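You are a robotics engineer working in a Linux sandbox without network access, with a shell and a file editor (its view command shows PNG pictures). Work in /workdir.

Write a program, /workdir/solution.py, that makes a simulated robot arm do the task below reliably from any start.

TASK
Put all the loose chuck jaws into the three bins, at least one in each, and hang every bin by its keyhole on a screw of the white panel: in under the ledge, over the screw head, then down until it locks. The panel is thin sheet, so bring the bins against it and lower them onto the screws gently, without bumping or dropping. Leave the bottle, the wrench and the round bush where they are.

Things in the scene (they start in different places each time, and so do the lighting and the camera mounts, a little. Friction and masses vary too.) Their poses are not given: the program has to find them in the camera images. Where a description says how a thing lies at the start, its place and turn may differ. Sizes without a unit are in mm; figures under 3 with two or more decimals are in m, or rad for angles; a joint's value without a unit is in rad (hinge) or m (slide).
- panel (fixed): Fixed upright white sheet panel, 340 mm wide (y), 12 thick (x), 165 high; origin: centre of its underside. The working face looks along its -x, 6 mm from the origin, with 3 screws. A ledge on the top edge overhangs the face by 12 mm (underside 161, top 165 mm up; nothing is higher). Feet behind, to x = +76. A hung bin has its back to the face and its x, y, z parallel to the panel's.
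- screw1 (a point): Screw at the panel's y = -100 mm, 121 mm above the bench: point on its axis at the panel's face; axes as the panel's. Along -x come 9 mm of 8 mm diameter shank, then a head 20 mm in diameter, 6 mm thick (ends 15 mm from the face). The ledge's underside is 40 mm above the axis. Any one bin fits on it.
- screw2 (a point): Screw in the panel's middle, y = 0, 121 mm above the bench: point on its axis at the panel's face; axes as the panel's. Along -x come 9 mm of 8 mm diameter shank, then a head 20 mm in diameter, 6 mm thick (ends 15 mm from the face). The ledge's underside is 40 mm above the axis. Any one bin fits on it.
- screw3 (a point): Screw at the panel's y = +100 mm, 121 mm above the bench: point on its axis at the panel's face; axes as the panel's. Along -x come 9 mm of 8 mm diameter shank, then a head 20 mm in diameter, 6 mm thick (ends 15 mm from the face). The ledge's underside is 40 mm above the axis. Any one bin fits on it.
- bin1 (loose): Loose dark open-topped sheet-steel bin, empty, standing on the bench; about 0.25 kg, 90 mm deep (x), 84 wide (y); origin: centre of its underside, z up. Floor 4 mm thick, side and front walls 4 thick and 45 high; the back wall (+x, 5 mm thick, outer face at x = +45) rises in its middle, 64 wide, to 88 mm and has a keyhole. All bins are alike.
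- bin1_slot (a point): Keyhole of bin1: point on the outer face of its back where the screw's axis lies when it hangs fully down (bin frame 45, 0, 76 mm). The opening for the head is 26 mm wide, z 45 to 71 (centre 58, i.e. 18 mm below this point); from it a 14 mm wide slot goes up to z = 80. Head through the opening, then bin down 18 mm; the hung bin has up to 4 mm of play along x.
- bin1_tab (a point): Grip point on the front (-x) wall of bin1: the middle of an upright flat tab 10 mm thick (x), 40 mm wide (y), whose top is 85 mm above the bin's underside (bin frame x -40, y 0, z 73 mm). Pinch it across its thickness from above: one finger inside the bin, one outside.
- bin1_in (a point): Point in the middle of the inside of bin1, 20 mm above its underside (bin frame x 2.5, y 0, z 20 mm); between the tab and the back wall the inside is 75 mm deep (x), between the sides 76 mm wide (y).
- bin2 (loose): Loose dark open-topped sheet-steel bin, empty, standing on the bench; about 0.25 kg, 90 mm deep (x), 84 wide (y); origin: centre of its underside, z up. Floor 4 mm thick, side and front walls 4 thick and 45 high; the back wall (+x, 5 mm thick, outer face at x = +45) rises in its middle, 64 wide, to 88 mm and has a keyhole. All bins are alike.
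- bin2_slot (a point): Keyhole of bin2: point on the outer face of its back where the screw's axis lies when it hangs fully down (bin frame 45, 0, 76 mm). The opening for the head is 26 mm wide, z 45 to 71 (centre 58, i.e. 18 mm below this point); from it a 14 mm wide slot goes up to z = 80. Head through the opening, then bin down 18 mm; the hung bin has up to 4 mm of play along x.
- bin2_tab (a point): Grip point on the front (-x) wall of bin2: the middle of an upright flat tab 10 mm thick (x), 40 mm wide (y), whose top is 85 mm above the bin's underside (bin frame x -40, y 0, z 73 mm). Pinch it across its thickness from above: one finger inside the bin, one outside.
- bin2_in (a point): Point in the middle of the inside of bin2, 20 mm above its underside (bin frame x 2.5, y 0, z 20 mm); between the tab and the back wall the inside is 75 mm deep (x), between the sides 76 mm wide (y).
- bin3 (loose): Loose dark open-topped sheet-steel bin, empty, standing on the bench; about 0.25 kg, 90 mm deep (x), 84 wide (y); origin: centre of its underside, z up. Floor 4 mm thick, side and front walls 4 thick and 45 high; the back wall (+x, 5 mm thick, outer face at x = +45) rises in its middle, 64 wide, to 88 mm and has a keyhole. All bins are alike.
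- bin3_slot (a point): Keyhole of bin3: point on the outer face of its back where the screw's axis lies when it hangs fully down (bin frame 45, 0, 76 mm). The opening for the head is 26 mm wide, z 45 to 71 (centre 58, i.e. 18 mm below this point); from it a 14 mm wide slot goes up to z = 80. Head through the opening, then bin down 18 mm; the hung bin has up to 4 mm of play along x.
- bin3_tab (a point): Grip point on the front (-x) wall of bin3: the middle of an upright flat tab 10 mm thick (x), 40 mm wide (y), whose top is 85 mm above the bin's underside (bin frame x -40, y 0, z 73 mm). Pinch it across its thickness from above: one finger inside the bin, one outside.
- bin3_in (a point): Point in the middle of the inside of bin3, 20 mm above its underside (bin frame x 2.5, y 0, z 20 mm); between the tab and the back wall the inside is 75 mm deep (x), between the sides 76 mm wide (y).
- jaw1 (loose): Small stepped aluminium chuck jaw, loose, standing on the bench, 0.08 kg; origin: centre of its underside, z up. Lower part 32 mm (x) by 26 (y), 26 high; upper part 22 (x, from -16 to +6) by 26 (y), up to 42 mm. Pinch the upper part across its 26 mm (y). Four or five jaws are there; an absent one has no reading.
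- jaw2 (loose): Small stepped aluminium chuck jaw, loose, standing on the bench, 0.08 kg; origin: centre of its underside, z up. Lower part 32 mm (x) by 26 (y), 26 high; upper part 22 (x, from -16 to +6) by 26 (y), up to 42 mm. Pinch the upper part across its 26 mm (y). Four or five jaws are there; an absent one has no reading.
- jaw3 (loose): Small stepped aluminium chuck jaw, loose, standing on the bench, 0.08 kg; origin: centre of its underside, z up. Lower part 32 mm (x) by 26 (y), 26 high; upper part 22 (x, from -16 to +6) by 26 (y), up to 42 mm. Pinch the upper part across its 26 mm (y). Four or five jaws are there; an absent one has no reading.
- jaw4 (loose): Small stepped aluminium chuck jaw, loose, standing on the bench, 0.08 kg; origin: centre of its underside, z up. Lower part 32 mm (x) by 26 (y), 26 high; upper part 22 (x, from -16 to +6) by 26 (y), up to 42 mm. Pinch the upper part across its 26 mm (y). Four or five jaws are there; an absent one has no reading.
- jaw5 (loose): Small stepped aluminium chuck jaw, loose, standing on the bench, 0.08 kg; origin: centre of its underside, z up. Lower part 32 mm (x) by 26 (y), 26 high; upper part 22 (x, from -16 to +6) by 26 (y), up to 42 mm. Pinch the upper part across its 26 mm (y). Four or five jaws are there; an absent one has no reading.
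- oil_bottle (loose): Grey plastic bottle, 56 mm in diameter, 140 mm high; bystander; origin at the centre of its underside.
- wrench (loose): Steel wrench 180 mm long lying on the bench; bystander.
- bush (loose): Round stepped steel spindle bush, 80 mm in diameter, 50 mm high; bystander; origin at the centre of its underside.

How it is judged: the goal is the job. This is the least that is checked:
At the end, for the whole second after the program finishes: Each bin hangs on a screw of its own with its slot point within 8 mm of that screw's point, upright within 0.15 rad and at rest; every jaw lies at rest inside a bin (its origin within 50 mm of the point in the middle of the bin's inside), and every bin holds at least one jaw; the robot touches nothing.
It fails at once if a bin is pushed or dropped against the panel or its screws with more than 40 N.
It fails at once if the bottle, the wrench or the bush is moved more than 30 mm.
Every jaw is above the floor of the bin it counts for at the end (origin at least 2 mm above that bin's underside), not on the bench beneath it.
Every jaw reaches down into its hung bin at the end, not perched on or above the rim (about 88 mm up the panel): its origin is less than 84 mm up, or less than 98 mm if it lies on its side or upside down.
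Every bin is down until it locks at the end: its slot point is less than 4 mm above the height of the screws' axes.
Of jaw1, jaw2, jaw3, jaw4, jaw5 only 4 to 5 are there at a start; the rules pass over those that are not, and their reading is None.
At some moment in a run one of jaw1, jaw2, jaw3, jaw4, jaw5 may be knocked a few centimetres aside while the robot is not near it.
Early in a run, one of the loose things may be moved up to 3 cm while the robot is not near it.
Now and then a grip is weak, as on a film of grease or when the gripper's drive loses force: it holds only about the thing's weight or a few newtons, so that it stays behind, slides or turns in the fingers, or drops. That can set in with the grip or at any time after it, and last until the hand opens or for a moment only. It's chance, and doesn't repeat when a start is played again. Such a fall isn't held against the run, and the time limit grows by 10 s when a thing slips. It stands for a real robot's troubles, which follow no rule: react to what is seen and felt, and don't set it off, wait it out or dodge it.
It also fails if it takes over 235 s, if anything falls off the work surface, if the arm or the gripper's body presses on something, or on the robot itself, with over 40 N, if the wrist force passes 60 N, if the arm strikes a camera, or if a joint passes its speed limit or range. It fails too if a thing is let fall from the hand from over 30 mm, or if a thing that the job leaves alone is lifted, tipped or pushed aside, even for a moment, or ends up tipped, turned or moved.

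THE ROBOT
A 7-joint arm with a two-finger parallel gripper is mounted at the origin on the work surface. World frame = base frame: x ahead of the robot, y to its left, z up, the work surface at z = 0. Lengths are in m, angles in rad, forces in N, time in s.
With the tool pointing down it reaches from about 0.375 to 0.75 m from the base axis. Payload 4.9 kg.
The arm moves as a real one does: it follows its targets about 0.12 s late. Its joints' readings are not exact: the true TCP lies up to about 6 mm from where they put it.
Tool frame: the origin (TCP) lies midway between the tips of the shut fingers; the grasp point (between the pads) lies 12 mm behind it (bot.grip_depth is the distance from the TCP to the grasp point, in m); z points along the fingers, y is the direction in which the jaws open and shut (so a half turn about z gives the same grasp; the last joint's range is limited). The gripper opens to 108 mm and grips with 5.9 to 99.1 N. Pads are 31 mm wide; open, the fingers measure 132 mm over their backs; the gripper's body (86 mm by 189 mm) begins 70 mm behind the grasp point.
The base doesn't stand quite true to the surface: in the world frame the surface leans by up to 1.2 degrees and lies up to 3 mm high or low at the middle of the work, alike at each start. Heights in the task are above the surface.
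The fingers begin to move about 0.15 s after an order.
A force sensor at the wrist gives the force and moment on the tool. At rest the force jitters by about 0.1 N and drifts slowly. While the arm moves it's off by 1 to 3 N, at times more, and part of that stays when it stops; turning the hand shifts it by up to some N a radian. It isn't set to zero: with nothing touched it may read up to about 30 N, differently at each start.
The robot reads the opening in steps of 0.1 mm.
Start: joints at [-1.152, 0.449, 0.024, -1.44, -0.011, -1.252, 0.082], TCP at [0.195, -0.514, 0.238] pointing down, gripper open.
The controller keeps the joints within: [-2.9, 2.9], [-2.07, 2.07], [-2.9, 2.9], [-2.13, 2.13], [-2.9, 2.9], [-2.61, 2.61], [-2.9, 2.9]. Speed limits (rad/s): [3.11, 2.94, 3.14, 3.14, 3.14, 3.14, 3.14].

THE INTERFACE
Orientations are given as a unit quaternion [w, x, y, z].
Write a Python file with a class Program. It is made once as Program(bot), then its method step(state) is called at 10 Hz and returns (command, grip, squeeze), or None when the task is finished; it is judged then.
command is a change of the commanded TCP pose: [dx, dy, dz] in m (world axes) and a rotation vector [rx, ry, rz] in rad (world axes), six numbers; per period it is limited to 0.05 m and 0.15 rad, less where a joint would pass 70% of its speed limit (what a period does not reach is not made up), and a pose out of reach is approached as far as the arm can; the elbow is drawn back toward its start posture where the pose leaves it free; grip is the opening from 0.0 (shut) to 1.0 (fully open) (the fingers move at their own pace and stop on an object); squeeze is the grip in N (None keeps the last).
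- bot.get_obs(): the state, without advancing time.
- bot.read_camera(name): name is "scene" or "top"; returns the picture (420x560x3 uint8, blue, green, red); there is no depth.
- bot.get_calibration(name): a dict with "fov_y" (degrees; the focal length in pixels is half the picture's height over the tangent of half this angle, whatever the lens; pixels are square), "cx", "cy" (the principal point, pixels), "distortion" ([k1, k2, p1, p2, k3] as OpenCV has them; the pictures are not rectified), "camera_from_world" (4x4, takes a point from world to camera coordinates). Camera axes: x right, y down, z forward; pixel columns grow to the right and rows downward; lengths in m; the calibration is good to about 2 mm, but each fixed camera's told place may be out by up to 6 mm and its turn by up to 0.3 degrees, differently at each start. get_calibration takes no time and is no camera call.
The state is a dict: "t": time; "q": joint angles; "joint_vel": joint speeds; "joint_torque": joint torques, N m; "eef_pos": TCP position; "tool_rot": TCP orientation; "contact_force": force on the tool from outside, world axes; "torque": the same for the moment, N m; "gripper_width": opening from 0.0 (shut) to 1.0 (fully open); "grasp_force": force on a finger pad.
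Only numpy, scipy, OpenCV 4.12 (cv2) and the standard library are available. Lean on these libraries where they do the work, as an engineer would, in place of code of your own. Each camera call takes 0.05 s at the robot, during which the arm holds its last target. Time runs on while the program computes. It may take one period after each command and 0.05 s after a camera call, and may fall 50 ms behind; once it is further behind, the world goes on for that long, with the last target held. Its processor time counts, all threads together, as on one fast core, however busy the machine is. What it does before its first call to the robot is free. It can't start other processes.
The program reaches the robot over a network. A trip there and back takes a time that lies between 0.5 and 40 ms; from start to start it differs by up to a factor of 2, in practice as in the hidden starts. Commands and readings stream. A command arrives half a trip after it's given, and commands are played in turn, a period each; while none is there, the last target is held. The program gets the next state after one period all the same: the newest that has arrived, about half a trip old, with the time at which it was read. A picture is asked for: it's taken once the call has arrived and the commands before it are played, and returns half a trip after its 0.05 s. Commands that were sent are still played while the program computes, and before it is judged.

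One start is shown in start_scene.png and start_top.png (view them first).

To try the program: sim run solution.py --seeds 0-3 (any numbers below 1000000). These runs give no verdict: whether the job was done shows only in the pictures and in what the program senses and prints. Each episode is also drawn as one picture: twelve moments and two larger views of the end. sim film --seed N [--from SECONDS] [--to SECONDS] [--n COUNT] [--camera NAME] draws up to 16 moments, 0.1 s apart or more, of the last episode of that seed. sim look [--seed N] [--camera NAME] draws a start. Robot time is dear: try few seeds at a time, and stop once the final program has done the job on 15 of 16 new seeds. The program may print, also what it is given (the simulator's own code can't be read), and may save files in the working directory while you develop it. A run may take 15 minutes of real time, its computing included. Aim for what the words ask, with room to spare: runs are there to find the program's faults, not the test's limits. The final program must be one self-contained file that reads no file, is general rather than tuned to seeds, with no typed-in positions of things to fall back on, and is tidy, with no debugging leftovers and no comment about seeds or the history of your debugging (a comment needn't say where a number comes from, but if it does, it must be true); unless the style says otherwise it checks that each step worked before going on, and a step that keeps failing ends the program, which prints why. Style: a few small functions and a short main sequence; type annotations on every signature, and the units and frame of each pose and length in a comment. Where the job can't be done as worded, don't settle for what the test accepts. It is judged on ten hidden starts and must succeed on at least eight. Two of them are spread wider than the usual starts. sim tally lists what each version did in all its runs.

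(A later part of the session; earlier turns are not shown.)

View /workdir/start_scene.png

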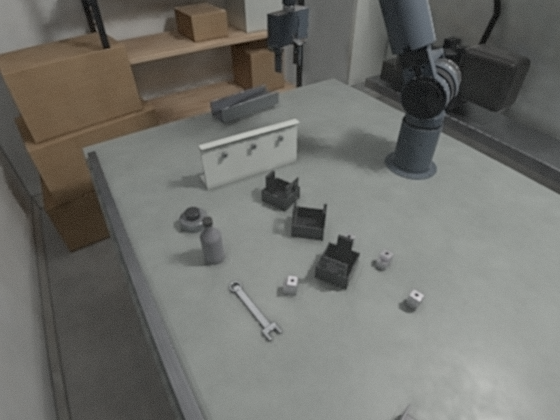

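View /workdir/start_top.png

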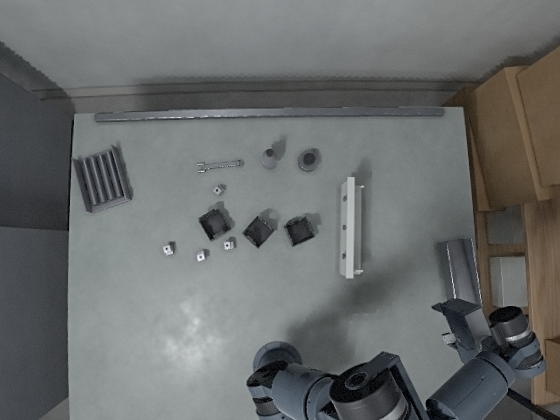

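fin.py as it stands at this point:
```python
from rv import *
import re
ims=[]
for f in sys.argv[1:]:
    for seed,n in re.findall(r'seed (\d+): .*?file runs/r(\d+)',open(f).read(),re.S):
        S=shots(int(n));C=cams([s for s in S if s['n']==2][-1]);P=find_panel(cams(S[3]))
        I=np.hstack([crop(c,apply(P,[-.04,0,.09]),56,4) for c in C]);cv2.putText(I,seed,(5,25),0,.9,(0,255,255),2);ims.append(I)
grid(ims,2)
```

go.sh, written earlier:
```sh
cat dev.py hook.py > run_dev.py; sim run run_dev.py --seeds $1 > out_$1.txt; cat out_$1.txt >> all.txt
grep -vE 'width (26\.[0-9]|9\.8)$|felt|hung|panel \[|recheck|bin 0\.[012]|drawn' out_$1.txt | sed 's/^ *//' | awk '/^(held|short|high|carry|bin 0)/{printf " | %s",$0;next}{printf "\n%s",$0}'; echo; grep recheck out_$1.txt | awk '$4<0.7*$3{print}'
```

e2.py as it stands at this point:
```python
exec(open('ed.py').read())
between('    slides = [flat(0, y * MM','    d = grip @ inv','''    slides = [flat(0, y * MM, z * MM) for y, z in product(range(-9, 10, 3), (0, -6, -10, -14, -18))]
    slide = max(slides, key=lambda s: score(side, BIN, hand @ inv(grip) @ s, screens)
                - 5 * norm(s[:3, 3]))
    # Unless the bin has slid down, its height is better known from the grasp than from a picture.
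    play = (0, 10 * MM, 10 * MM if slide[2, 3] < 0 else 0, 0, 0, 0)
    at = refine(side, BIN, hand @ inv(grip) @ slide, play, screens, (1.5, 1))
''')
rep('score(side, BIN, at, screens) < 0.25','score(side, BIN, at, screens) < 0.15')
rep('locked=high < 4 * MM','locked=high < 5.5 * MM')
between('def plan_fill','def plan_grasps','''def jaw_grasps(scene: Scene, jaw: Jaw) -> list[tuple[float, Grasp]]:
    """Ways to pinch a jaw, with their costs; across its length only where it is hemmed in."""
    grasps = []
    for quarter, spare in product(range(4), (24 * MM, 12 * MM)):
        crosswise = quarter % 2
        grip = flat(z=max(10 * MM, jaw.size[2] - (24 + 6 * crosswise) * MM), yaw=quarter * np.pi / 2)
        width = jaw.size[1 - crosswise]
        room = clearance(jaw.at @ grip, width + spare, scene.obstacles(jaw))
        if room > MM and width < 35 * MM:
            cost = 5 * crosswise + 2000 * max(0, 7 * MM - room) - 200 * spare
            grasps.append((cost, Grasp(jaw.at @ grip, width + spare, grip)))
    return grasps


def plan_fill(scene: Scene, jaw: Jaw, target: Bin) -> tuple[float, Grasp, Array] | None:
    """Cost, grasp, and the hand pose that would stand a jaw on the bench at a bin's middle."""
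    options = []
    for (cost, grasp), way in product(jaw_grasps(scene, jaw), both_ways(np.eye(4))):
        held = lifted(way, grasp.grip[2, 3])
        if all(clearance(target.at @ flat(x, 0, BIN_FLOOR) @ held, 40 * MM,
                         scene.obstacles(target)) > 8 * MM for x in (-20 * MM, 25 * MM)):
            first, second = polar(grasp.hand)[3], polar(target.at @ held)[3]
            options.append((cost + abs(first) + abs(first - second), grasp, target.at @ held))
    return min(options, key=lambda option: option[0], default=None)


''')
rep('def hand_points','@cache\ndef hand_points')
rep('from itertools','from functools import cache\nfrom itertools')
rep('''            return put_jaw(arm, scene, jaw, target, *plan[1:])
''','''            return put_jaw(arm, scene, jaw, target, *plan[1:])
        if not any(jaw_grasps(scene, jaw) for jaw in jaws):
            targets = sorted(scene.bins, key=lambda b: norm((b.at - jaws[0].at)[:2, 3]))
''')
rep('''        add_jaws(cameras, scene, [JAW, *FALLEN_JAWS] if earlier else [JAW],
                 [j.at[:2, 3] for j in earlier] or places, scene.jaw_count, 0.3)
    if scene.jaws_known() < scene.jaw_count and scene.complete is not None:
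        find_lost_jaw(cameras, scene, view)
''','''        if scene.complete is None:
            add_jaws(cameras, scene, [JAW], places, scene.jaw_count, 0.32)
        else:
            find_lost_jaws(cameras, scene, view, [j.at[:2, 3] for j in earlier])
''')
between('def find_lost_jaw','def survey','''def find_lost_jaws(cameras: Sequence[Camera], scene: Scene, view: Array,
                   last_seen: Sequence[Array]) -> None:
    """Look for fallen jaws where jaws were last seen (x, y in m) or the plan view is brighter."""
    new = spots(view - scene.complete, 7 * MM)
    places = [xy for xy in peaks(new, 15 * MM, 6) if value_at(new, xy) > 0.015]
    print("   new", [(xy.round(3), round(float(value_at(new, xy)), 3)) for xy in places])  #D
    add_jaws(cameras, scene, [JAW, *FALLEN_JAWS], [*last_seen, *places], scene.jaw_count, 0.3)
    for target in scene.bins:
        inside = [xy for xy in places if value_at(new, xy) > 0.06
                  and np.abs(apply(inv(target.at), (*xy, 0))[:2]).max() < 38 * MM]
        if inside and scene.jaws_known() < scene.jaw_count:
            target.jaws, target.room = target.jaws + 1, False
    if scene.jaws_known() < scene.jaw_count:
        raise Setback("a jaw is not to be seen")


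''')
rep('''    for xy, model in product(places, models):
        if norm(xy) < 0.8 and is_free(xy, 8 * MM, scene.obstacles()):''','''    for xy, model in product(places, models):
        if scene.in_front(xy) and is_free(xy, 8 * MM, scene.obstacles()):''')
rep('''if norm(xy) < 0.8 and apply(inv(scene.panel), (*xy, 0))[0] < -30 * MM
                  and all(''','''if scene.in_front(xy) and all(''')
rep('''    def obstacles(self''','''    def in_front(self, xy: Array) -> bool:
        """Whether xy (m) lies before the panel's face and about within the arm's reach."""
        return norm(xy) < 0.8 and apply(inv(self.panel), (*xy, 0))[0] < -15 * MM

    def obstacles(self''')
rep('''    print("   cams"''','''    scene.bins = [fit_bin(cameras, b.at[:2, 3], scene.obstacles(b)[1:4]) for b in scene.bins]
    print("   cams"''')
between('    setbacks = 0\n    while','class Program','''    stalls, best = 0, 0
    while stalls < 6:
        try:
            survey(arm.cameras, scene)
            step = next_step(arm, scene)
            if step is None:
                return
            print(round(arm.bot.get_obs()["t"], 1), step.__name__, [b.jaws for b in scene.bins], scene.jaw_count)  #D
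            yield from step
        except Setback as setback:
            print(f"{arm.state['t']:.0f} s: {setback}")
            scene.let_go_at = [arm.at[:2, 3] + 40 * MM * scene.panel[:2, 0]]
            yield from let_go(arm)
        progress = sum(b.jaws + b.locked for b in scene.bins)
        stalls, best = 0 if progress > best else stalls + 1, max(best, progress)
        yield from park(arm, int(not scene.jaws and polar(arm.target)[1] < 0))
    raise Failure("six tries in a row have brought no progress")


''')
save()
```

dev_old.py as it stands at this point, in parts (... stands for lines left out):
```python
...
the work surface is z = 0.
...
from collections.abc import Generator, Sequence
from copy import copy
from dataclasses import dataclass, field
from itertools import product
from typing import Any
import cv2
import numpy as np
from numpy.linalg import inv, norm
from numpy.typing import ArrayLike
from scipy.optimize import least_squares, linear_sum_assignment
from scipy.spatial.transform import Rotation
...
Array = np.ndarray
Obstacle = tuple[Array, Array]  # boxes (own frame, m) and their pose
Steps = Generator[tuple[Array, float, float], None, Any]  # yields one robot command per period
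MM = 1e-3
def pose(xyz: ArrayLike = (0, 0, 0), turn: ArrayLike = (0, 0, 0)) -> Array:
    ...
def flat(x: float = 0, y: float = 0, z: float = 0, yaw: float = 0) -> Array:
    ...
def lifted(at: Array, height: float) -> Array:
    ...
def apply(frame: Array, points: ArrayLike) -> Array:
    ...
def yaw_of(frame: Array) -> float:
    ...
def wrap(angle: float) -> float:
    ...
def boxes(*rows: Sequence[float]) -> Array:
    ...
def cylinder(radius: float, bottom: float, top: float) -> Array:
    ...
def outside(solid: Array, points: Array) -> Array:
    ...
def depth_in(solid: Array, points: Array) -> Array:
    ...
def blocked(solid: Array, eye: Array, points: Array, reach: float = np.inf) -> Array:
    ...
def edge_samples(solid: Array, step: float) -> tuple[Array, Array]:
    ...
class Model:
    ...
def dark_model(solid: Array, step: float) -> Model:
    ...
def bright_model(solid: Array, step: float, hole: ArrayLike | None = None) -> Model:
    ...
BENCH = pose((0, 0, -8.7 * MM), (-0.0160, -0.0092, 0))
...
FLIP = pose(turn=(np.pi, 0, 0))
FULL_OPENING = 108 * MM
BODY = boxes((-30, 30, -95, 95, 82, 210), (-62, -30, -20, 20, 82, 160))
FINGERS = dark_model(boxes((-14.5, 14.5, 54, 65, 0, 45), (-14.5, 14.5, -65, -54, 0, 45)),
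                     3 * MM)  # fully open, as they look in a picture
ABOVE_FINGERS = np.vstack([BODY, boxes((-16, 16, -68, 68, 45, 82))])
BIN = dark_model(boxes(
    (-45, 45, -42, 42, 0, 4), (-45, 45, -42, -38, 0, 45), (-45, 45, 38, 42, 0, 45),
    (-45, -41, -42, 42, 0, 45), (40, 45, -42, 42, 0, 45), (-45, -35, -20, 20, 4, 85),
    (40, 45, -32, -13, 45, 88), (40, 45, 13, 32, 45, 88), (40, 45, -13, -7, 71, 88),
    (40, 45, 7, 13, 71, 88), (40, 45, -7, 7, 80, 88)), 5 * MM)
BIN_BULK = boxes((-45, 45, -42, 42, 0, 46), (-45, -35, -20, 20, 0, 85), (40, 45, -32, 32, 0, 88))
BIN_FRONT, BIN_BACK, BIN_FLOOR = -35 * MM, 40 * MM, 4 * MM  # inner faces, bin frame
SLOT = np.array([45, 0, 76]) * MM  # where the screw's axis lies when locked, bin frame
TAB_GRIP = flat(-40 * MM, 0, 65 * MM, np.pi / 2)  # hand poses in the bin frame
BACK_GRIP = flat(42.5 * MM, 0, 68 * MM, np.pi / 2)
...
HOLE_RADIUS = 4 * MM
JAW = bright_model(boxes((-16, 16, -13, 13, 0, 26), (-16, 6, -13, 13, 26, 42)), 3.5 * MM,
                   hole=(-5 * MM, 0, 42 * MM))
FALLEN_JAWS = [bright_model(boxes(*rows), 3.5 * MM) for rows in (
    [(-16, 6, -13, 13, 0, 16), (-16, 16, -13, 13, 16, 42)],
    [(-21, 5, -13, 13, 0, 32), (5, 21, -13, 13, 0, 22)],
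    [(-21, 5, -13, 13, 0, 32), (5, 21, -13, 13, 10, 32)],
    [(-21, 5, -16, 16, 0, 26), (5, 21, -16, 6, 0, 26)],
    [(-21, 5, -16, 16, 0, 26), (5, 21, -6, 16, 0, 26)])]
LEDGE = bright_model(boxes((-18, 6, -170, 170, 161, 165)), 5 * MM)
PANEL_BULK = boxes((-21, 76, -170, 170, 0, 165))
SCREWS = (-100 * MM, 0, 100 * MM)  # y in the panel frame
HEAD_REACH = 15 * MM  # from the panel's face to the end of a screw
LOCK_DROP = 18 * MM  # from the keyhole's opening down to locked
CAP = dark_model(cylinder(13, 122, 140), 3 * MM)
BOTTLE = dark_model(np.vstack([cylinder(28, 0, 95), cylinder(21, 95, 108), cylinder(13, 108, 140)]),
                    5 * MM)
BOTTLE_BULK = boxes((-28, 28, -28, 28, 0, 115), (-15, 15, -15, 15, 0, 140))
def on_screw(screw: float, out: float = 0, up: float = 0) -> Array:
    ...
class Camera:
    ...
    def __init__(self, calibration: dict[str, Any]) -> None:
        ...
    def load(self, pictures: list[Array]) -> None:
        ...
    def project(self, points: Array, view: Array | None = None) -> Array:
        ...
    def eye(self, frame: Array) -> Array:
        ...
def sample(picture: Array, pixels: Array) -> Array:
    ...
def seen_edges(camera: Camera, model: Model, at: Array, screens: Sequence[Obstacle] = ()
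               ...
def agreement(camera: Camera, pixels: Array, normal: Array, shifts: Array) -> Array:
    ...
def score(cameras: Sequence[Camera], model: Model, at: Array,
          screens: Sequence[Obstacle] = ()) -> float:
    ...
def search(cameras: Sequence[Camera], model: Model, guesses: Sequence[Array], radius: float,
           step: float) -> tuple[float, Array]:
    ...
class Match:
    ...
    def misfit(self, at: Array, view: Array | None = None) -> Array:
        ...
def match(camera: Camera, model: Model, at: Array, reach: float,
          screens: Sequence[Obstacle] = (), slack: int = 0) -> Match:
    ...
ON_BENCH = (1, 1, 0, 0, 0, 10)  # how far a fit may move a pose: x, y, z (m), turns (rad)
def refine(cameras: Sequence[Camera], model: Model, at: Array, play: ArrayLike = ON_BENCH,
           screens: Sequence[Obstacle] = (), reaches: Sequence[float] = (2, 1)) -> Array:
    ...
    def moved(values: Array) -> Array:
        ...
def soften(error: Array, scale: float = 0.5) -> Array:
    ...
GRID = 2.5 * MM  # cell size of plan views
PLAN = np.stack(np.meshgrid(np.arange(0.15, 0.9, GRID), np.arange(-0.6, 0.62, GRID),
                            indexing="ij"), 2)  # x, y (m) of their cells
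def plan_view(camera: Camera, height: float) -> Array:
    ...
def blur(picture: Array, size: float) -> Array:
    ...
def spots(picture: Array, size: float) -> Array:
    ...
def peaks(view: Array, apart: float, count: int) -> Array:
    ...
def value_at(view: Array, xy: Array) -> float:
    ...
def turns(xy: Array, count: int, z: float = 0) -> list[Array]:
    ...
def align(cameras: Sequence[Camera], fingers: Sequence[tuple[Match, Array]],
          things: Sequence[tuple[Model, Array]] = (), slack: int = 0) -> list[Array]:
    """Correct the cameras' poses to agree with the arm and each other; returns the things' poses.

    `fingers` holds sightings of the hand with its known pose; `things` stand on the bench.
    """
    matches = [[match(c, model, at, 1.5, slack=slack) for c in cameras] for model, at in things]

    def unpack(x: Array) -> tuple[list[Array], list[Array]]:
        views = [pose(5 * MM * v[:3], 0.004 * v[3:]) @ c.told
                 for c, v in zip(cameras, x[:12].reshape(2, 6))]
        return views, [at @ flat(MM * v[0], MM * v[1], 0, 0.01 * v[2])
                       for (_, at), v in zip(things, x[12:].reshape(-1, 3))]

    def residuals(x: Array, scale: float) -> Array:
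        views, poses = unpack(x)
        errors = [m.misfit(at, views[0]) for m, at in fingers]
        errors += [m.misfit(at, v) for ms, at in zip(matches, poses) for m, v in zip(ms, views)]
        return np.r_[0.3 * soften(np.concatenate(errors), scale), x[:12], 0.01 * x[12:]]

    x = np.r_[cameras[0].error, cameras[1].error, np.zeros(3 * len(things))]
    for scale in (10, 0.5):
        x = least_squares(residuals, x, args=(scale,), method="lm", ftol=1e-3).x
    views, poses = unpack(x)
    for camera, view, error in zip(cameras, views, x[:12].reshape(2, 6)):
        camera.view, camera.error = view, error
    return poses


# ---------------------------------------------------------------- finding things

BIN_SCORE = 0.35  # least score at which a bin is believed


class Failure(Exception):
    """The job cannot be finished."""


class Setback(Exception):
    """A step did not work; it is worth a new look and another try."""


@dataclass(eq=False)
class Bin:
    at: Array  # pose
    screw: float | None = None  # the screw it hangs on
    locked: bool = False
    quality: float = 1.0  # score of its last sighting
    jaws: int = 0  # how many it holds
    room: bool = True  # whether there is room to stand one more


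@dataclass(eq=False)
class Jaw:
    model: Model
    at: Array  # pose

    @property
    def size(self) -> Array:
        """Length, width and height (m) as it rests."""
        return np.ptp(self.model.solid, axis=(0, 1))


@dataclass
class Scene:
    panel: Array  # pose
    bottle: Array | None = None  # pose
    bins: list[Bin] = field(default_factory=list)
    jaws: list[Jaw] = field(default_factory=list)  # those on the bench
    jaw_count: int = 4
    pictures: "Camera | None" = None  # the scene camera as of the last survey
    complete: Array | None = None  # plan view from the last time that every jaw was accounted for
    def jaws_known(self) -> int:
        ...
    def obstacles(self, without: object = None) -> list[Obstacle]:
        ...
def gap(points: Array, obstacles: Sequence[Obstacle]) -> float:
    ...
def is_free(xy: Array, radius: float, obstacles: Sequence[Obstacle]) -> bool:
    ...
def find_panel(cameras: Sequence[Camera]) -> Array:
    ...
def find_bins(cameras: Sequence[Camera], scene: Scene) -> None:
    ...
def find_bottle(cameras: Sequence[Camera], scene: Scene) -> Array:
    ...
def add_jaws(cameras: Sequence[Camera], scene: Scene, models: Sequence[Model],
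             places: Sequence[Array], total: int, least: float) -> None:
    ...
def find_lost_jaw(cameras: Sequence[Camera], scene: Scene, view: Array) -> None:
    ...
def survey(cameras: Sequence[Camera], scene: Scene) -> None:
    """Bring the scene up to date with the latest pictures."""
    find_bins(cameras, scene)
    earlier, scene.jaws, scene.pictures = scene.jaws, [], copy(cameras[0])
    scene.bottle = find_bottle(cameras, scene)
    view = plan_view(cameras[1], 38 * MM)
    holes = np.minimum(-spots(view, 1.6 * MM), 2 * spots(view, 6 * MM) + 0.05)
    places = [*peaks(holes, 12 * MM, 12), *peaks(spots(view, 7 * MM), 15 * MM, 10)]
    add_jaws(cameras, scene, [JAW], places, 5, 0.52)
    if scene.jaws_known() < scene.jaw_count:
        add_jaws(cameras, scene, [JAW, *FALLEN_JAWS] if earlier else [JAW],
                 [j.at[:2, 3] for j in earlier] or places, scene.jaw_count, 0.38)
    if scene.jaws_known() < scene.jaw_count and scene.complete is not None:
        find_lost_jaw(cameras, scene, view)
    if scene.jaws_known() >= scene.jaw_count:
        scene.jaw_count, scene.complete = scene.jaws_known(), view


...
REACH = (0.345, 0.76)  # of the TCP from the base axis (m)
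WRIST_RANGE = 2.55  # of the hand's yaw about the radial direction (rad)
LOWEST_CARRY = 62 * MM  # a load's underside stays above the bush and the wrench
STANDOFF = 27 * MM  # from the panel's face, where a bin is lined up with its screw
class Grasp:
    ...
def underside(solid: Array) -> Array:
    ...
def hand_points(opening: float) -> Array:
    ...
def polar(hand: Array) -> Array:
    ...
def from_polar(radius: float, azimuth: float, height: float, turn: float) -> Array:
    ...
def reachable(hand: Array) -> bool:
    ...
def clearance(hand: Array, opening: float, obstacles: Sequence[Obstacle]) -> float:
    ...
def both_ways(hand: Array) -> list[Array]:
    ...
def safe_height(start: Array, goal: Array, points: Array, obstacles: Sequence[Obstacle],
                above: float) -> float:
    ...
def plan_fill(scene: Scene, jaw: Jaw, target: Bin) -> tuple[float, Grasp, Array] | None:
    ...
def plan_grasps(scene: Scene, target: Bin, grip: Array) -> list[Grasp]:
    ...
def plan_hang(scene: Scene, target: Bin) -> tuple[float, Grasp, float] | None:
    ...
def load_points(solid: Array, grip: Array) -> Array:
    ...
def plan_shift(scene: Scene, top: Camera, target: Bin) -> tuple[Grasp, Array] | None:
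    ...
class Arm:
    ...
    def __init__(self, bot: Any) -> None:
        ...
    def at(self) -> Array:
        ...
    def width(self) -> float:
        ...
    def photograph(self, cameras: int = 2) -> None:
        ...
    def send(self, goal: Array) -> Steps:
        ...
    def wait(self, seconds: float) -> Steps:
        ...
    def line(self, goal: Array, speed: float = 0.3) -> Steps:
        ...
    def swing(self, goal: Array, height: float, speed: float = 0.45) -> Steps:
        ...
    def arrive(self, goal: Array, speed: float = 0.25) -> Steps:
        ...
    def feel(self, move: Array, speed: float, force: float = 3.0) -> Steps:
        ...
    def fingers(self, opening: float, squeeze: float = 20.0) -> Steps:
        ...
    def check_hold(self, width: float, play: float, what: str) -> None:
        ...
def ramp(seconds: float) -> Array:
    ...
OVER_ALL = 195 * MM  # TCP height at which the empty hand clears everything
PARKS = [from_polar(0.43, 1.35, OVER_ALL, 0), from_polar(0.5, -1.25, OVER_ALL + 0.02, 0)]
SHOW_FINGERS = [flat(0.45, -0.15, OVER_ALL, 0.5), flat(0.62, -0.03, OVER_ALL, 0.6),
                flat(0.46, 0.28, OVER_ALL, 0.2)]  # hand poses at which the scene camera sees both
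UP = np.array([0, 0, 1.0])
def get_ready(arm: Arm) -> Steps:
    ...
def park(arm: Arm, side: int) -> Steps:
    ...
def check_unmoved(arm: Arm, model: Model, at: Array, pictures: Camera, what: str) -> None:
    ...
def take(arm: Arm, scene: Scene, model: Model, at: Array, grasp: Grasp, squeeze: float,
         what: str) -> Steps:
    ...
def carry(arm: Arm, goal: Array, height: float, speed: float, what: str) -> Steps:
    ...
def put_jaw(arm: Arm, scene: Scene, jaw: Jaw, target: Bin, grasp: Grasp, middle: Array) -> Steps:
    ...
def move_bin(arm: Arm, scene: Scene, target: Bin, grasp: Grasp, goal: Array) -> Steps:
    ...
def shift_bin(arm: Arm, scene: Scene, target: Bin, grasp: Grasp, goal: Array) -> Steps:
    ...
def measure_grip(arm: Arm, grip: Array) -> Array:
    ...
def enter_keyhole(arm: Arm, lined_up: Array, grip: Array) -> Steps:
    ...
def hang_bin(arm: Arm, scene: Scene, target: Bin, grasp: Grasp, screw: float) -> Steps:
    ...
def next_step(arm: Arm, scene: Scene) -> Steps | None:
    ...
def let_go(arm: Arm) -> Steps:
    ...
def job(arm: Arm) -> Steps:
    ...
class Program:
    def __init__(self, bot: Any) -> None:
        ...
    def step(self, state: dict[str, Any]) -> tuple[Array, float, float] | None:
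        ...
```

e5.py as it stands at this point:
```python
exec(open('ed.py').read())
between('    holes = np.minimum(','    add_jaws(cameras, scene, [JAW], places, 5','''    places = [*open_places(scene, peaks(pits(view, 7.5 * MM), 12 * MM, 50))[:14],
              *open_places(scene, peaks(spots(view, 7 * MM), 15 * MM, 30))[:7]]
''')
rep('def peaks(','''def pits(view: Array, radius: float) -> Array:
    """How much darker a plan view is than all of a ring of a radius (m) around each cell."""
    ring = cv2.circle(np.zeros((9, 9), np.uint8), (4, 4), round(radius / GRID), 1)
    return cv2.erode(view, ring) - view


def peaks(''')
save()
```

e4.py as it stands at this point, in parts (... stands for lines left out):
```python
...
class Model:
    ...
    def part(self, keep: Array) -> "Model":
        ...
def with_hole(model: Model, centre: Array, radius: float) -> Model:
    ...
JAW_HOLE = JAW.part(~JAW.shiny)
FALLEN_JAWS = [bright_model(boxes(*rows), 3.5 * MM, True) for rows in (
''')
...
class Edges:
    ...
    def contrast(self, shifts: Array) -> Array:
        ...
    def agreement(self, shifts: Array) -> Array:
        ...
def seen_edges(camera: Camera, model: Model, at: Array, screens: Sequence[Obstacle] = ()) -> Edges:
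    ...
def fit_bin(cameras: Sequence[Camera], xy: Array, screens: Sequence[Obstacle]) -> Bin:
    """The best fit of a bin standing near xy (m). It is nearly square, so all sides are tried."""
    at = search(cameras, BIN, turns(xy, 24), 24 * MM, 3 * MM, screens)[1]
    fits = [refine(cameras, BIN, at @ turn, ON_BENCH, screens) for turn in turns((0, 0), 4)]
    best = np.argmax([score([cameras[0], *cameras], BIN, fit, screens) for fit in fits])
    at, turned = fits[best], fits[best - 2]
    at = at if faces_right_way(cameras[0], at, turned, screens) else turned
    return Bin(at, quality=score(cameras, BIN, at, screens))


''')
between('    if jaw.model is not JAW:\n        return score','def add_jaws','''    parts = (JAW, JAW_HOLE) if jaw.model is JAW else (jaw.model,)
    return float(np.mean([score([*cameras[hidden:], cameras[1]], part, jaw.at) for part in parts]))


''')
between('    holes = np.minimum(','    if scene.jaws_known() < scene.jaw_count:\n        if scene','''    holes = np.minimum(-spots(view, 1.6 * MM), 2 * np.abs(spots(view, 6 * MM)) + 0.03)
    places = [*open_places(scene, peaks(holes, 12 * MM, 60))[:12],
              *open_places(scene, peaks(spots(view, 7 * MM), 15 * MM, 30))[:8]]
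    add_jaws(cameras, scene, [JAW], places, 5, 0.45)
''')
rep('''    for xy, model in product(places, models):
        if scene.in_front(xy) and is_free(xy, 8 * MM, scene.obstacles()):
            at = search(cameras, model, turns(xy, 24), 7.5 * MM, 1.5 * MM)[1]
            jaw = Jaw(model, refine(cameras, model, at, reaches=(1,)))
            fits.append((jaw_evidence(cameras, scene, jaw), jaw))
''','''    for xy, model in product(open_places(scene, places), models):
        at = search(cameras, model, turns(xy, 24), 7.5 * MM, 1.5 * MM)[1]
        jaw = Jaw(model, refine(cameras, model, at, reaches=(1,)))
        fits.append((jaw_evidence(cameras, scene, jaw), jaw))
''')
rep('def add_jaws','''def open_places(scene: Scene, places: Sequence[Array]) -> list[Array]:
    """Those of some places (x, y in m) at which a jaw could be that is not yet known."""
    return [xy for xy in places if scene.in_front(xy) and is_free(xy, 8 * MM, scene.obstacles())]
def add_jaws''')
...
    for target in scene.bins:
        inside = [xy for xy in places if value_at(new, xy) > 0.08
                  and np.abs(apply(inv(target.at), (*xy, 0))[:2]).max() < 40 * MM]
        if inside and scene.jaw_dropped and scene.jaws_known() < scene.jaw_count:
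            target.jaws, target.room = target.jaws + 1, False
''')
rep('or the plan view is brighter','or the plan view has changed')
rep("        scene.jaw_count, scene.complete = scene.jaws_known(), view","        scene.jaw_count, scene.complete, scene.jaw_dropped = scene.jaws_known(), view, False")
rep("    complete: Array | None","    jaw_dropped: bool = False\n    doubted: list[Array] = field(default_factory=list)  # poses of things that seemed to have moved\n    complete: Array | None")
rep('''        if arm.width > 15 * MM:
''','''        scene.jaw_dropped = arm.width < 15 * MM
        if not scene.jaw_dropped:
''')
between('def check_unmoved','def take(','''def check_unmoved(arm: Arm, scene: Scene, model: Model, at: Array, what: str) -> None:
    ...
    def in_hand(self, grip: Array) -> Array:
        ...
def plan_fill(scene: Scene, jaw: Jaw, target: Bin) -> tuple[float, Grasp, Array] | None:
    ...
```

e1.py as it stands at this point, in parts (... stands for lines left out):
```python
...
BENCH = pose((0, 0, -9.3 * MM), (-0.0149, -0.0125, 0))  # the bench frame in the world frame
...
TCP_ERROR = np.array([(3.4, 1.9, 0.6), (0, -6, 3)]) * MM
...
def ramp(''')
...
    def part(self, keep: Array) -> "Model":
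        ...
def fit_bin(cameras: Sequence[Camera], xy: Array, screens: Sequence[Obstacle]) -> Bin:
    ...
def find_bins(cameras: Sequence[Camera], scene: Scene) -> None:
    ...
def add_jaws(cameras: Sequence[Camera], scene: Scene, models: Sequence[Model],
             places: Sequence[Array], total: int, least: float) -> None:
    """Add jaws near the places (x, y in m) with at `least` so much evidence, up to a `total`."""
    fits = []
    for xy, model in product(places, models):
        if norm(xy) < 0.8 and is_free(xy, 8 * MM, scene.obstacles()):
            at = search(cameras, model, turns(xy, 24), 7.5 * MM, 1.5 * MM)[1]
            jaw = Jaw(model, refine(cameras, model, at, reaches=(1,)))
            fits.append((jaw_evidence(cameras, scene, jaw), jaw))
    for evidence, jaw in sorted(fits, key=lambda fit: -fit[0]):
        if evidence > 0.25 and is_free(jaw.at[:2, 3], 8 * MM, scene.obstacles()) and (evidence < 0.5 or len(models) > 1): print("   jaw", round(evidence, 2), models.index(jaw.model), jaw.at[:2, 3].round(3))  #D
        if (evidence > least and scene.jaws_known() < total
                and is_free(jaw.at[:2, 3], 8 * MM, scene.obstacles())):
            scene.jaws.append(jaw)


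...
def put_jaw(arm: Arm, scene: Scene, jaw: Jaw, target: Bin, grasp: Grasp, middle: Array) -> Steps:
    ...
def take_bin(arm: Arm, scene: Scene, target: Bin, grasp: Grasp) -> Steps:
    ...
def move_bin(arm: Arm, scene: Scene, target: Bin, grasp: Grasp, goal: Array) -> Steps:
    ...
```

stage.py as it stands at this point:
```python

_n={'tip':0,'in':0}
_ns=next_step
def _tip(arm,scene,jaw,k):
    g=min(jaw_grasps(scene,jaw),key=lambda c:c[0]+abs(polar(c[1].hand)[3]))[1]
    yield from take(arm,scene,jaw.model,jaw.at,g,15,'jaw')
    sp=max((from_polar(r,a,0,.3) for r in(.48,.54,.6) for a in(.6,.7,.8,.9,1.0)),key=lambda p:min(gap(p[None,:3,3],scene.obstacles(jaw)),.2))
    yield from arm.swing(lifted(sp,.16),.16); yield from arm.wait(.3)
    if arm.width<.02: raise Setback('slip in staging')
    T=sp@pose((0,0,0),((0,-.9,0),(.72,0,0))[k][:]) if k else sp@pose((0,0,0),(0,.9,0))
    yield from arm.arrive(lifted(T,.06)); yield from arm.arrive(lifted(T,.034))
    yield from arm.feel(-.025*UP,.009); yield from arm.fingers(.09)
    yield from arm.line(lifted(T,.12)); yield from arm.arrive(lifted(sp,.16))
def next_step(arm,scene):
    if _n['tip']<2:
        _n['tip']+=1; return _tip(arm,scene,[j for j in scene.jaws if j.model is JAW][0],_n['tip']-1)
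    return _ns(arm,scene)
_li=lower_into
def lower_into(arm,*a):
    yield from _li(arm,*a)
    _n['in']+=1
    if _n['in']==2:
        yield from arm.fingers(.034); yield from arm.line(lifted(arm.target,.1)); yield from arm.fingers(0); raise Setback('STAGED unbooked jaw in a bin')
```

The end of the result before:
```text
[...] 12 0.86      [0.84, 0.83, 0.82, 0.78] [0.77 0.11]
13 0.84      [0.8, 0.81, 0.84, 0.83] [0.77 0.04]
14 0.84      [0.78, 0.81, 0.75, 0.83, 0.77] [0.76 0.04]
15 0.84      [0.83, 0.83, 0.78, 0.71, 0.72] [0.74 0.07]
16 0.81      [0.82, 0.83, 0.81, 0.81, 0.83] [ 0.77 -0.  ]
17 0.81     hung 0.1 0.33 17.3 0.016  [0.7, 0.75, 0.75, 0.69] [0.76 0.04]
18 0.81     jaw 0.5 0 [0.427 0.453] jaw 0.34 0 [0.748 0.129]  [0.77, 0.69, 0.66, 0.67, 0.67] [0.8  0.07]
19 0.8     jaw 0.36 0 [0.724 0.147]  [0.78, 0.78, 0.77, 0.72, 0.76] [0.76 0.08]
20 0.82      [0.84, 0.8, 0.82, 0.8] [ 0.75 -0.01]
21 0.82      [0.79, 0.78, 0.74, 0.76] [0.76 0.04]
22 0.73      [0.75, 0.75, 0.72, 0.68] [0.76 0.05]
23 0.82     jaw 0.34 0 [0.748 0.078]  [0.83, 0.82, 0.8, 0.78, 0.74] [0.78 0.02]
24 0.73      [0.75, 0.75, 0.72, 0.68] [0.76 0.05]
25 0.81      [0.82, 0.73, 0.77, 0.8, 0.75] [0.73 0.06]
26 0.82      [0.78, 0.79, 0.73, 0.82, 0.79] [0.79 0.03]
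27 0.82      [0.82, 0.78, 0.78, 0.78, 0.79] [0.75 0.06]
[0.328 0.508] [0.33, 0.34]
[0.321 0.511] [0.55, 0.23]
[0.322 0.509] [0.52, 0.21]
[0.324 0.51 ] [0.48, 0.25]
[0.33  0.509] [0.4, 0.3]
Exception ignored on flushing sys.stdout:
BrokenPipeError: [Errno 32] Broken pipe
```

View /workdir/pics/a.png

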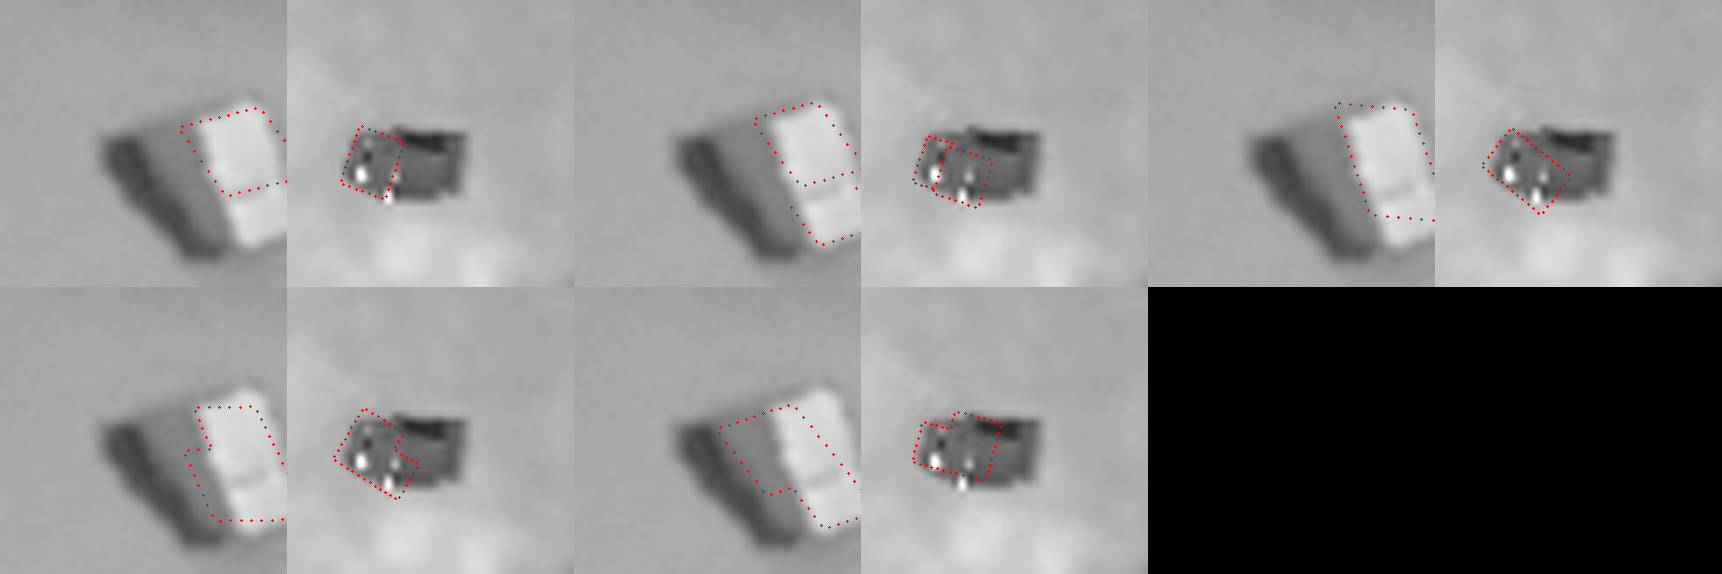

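```bash
cd /workdir; export OMP_NUM_THREADS=1 OPENBLAS_NUM_THREADS=1; cat > e6.py <<'E'
exec(open('ed.py').read())
between('def find_lost_jaws','def survey','''def find_lost_jaws(cameras: Sequence[Camera], scene: Scene, views: Sequence[Array],
                   last_seen: Sequence[Array]) -> None:
    """Look for fallen jaws where jaws were last seen (x, y in m) or the plan views have changed."""
    side, top = (spots(now - before, 7 * MM) for now, before in zip(views, scene.complete))
    places = [xy for change in (top, np.abs(top), side)
              for xy in open_places(scene, peaks(change, 15 * MM, 12))[:2]
              if value_at(change, xy) > 0.03]
    print("   new", np.round(places, 3).tolist())  #D
    add_jaws(cameras, scene, [JAW, *FALLEN_JAWS], [*last_seen, *places], scene.jaw_count, 0.33)
    for target in scene.bins:
        inside = norm(PLAN - target.at[:2, 3], axis=2) < 42 * MM
        if scene.jaw_dropped and scene.jaws_known() < scene.jaw_count and top[inside].max() > 0.12:
            target.jaws, target.room = target.jaws + 1, False
    if scene.jaws_known() < scene.jaw_count:
        raise Setback("a jaw is not to be seen")


''')
between('    view = plan_view(cameras[1], 38','    add_jaws(cameras, scene, [JAW], places, 5','''    views = [plan_view(c, 38 * MM) for c in cameras]
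    hints = [(pits(views[1], 7.5 * MM), 10), (spots(views[1], 7 * MM), 7),
             (pits(views[0], 7.5 * MM), 6)]
    places = [xy for hint, count in hints
              for xy in open_places(scene, peaks(hint, 12 * MM, 50))[:count]]
''')
rep('scene, view, [j.at','scene, views, [j.at');rep('scene.jaws_known(), view, False','scene.jaws_known(), views, False')
rep('complete: Array | None = None  # plan view from','complete: list[Array] | None = None  # plan views from')
rep('turns(xy, 24), 7.5 * MM, 1.5 * MM)','turns(xy, 24), 9 * MM, 1.5 * MM)')
save()
E
python3 e6.py; python3 t14.py > o.txt; head -28 o.txt | sed 's/way [-0-9.]* [0-9]* [0-9]*//g' | sort -n | cut -c1-110; tail -n +29 o.txt | grep -vE 'way|bin|panel'
python3 - <<'E'
s=open('stage.py').read()
s=s.replace("from_polar(r,a,0,.3) for r in(.48,.54,.6) for a in(.6,.7,.8,.9,1.0)","from_polar(r,a,0,0) for r in(.56,.6,.64) for a in(.6,.7,.8,.9,1.0)").replace("arm.fingers(.09)","arm.fingers(.06)").replace("yield from arm.feel(-.025*UP,.009);","yield from arm.feel(-.025*UP,.009); yield from arm.line(lifted(arm.target,.004+.008*k));")
s=s[:s.index('_li=')]
open('stage.py','w').write(s)
E
cat stage.py >> hook.py; sh go.sh 8 | grep -v way; cp hook0.py hook.py
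```

```text
0 1.05     hung -0.1 0.2 -6.4 0.066  [0.78, 0.81, 0.81, 0.82] [0.8  0.03]
1 1.05      [0.77, 0.7, 0.78, 0.74, 0.8] [0.79 0.03]
2 1.06     jaw 0.37 0 [0.753 0.206]  [0.82, 0.82, 0.8, 0.79, 0.76] [0.78 0.02]
3 1.07      [0.84, 0.8, 0.82, 0.81] [ 0.76 -0.01]
4 1.05      [0.82, 0.82, 0.81, 0.78] [0.75 0.02]
5 1.04      [0.8, 0.78, 0.77, 0.79] [0.76 0.04]
6 1.08      [0.82, 0.74, 0.77, 0.8, 0.76] [0.73 0.06]
7 1.07      [0.81, 0.79, 0.77, 0.78, 0.78] [0.75 0.06]
8 1.02      [0.74, 0.72, 0.74, 0.71] [0.76 0.05]
9 1.09      [0.79, 0.79, 0.72, 0.79, 0.8] [0.79 0.03]
10 1.04      [0.83, 0.7, 0.76, 0.7] [0.77 0.06]
11 1.07     jaw 0.54 0 [0.401 0.301]  [0.76, 0.75, 0.74, 0.72] [0.78 0.06]
12 1.05      [0.84, 0.83, 0.82, 0.78] [0.77 0.11]
13 1.09      [0.8, 0.81, 0.84, 0.83] [0.77 0.04]
14 1.04      [0.79, 0.82, 0.75, 0.83, 0.77] [0.76 0.04]
15 1.1      [0.83, 0.83, 0.78, 0.71, 0.72] [0.74 0.07]
16 1.08      [0.82, 0.83, 0.81, 0.81, 0.83] [ 0.77 -0.  ]
17 1.09     hung 0.1 0.33 17.3 0.017  [0.71, 0.75, 0.75, 0.69] [0.76 0.04]
18 1.09     jaw 0.5 0 [0.427 0.453] jaw 0.34 0 [0.747 0.129]  [0.77, 0.69, 0.66, 0.67, 0.67] [0.8  0.07]
19 1.08     jaw 0.36 0 [0.724 0.147] jaw 0.36 0 [0.746 0.171]  [0.78, 0.78, 0.77, 0.72, 0.77] [0.76 0.08]
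20 1.09      [0.84, 0.8, 0.82, 0.8] [ 0.75 -0.01]
21 1.07      [0.8, 0.78, 0.74, 0.76] [0.76 0.04]
22 1.1      [0.75, 0.75, 0.72, 0.68] [0.76 0.05]
23 1.09      [0.83, 0.82, 0.8, 0.78, 0.76] [0.78 0.02]
24 1.07      [0.75, 0.75, 0.72, 0.68] [0.76 0.05]
25 1.05      [0.82, 0.73, 0.77, 0.8, 0.75] [0.73 0.06]
26 1.07      [0.78, 0.79, 0.73, 0.82, 0.79] [0.79 0.03]
27 1.07      [0.82, 0.78, 0.78, 0.78, 0.79] [0.75 0.06]
   bottle [(0.57, 0.793, 0.027), (0.5, 0.793, 0.032), (0.4, 0.748, -0.098), (0.3, 0.748, -0.09)]
   jaw 0.39 0 [0.331 0.513]
   new [[0.578, 0.375], [0.358, 0.48], [0.333, 0.475], [0.578, 0.375], [0.605, 0.4], [0.328, 0.507]]
   jaw 0.34 2 [0.322 0.511]
2.259605617 [(0, array([0.525, 0.153])), (0, array([0.638, 0.322])), (0, array([0.458, 0.329])), (0, array([0.47, 0.26])), (2, array([0.322, 0.511]))]
   jaw 0.34 0 [0.306 0.375]
   new [[0.298, 0.372], [0.635, 0.297], [0.298, 0.372], [0.313, 0.347], [0.668, 0.325], [0.31, 0.397]]
   jaw 0.57 4 [0.294 0.38 ]
   jaw 0.35 2 [0.322 0.511]
2.5078942459999993 [(0, array([0.525, 0.153])), (0, array([0.457, 0.328])), (0, array([0.472, 0.259])), (4, array([0.294, 0.38 ])), (2, array([0.322, 0.511]))]
   bottle [(0.93, 0.753, 0.06), (0.92, 0.753, 0.062), (0.36, 0.783, 0.102), (0.34, 0.79, 0.1)]
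   new [[0.263, 0.407], [0.52, 0.19], [0.263, 0.407], [0.52, 0.19], [0.535, 0.202], [0.645, 0.35]]
   jaw 0.67 3 [0.261 0.404]
2.5603504289999997 [(0, array([0.669, 0.258])), (0, array([0.508, 0.241])), (0, array([0.406, 0.329])), (0, array([0.362, 0.426])), (3, array([0.261, 0.404]))]
   new [[0.343, 0.49], [0.688, 0.277], [0.343, 0.49], [0.688, 0.277], [0.688, 0.282], [0.668, 0.232]]
   jaw 0.67 3 [0.26  0.404]
   jaw 0.59 4 [0.336 0.502]
2.534272248999999 [(0, array([0.405, 0.329])), (0, array([0.508, 0.241])), (0, array([0.362, 0.426])), (3, array([0.26 , 0.404])), (4, array([0.336, 0.502]))]

seed 8: ran (51.13 s, 16.59 s of it while the program computed)
peaks (forces smoothed over 0.04 s; joint_speed as a share of its limit): {'wrist_N': 8.39, 'joint_speed': 0.7}
printed:
file runs/r012.pkl
jaw 0.34 0 [0.745 0.163]
bottle [(0.93, 0.753, 0.06), (0.92, 0.753, 0.062), (0.35, 0.45, -0.573), (0.34, 0.79, 0.1)]
cams [array([-0.3,  0.4,  0.1,  0.4, -0.6,  1. ]), array([ 0.5,  0.1, -0.4, -0.1,  0.2,  0.1])] [(77, 0.21), (74, 0.25), (70, 0.16)]
12.8 _tip [0, 0, 0] 5
off [ 0.0212 -0.0066  0.0143] [ 0.54  1.46  1.68 -0.34 -1.56 -2.41  0.15]
off [0.0524 0.0114 0.0229] [ 0.5   1.47  1.74 -0.34 -1.58 -2.52  0.21]
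off [0.0512 0.0101 0.0258] [ 0.5   1.48  1.74 -0.34 -1.58 -2.52  0.22]
24 s: the hand did not reach its goal
jaw 0.33 0 [0.745 0.164]
jaw 0.33 0 [0.755 0.152]
new [[0.52, 0.19], [0.688, 0.277], [0.52, 0.19], [0.688, 0.277], [0.688, 0.282], [0.535, 0.202]]
33 s: a jaw is not to be seen
jaw 0.33 0 [0.755 0.152]
new [[0.52, 0.19], [0.688, 0.277], [0.52, 0.19], [0.688, 0.277], [0.688, 0.282], [0.535, 0.202]]
37 s: a jaw is not to be seen
new [[0.52, 0.19], [0.688, 0.277], [0.52, 0.19], [0.688, 0.277], [0.688, 0.282], [0.535, 0.202]]
40 s: a jaw is not to be seen
new [[0.52, 0.19], [0.688, 0.28], [0.52, 0.19], [0.688, 0.28], [0.688, 0.282], [0.535, 0.202]]
43 s: a jaw is not to be seen
new [[0.52, 0.19], [0.688, 0.277], [0.52, 0.19], [0.688, 0.277], [0.688, 0.282], [0.535, 0.202]]
46 s: a jaw is not to be seen
Stopped: six tries in a row have brought no progress
1 run
```

```bash
cd /workdir; python3 - <<'E'
exec(open('ed.py').read())
rep("    fits = []\n    for xy, model in product(open_places(scene, places), models):","    fits = []\n    for xy, model in product(open_places(scene, places), models if scene.jaws_known() < total else []):")
save()
s=open('stage.py').read()
s=s.replace("from_polar(r,a,0,0) for r in(.56,.6,.64)","from_polar(r,a,0,.3) for r in(.48,.54,.6)")
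open('stage.py','w').write(s)
E
cat stage.py >> hook.py; sh go.sh 8 | sed 's/| way[^|]*//g' | grep -v '^way'; cp hook0.py hook.py; sed -i "s/|felt|/|felt|way |new \\\\[|/" go.sh; python3 fin.py out_8.txt >/dev/null
```

View /workdir/pics/a.png

```text

seed 8: ran (188.01 s, 15.22 s of it while the program computed)
peaks (forces smoothed over 0.04 s; joint_speed as a share of its limit): {'wrist_N': 13.76, 'joint_speed': 0.41}
printed:
file runs/r013.pkl
jaw 0.34 0 [0.745 0.163]
bottle [(0.93, 0.753, 0.06), (0.92, 0.753, 0.062), (0.35, 0.45, -0.573), (0.34, 0.79, 0.1)]
cams [array([-0.3,  0.4,  0.1,  0.4, -0.6,  1. ]), array([ 0.5,  0.1, -0.4, -0.1,  0.2,  0.1])] [(77, 0.21), (74, 0.25), (70, 0.16)]
13.2 _tip [0, 0, 0] 5
20 s: slip in staging
23.8 _tip [0, 0, 0] 5
39.9 put_jaw [0, 0, 0] 5
54.3 put_jaw [1, 0, 0] 5
68.7 put_jaw [2, 0, 0] 5
jaw 0.34 0 [0.744 0.163]
84.5 put_jaw [2, 0, 1] 5
jaw 0.33 0 [0.755 0.152]
99.2 put_jaw [2, 0, 2] 5
width 32.7
114.0 hang_bin [2, 1, 2] 5 | carry height 0.131 0.034 [ 0.7   0.18  0.06 -2.13] | held 0.4 [ 0.   3.8 -0. ] 116 | short 0.3 | high -0.1
133.6 hang_bin [2, 1, 2] 5 | carry height 0.173 0.034 [ 0.54  0.1   0.06 -1.22] | held 0.28 [0.  0.6 0. ] 101 | short 0.3 | high -0.7
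152.8 shift_bin [1, 2, 2] 5 | carry height 0.127 0.034 [ 0.46 -0.3   0.06  0.21]
168.2 hang_bin [1, 2, 2] 5 | carry height 0.127 0.034 [ 0.59 -0.14  0.06  0.85] | held 0.31 [ 0.  -1.8  0. ] 100 | short 0.3 | high 0.0
Done: every bin hangs on its screw with its jaws.
1 run
```

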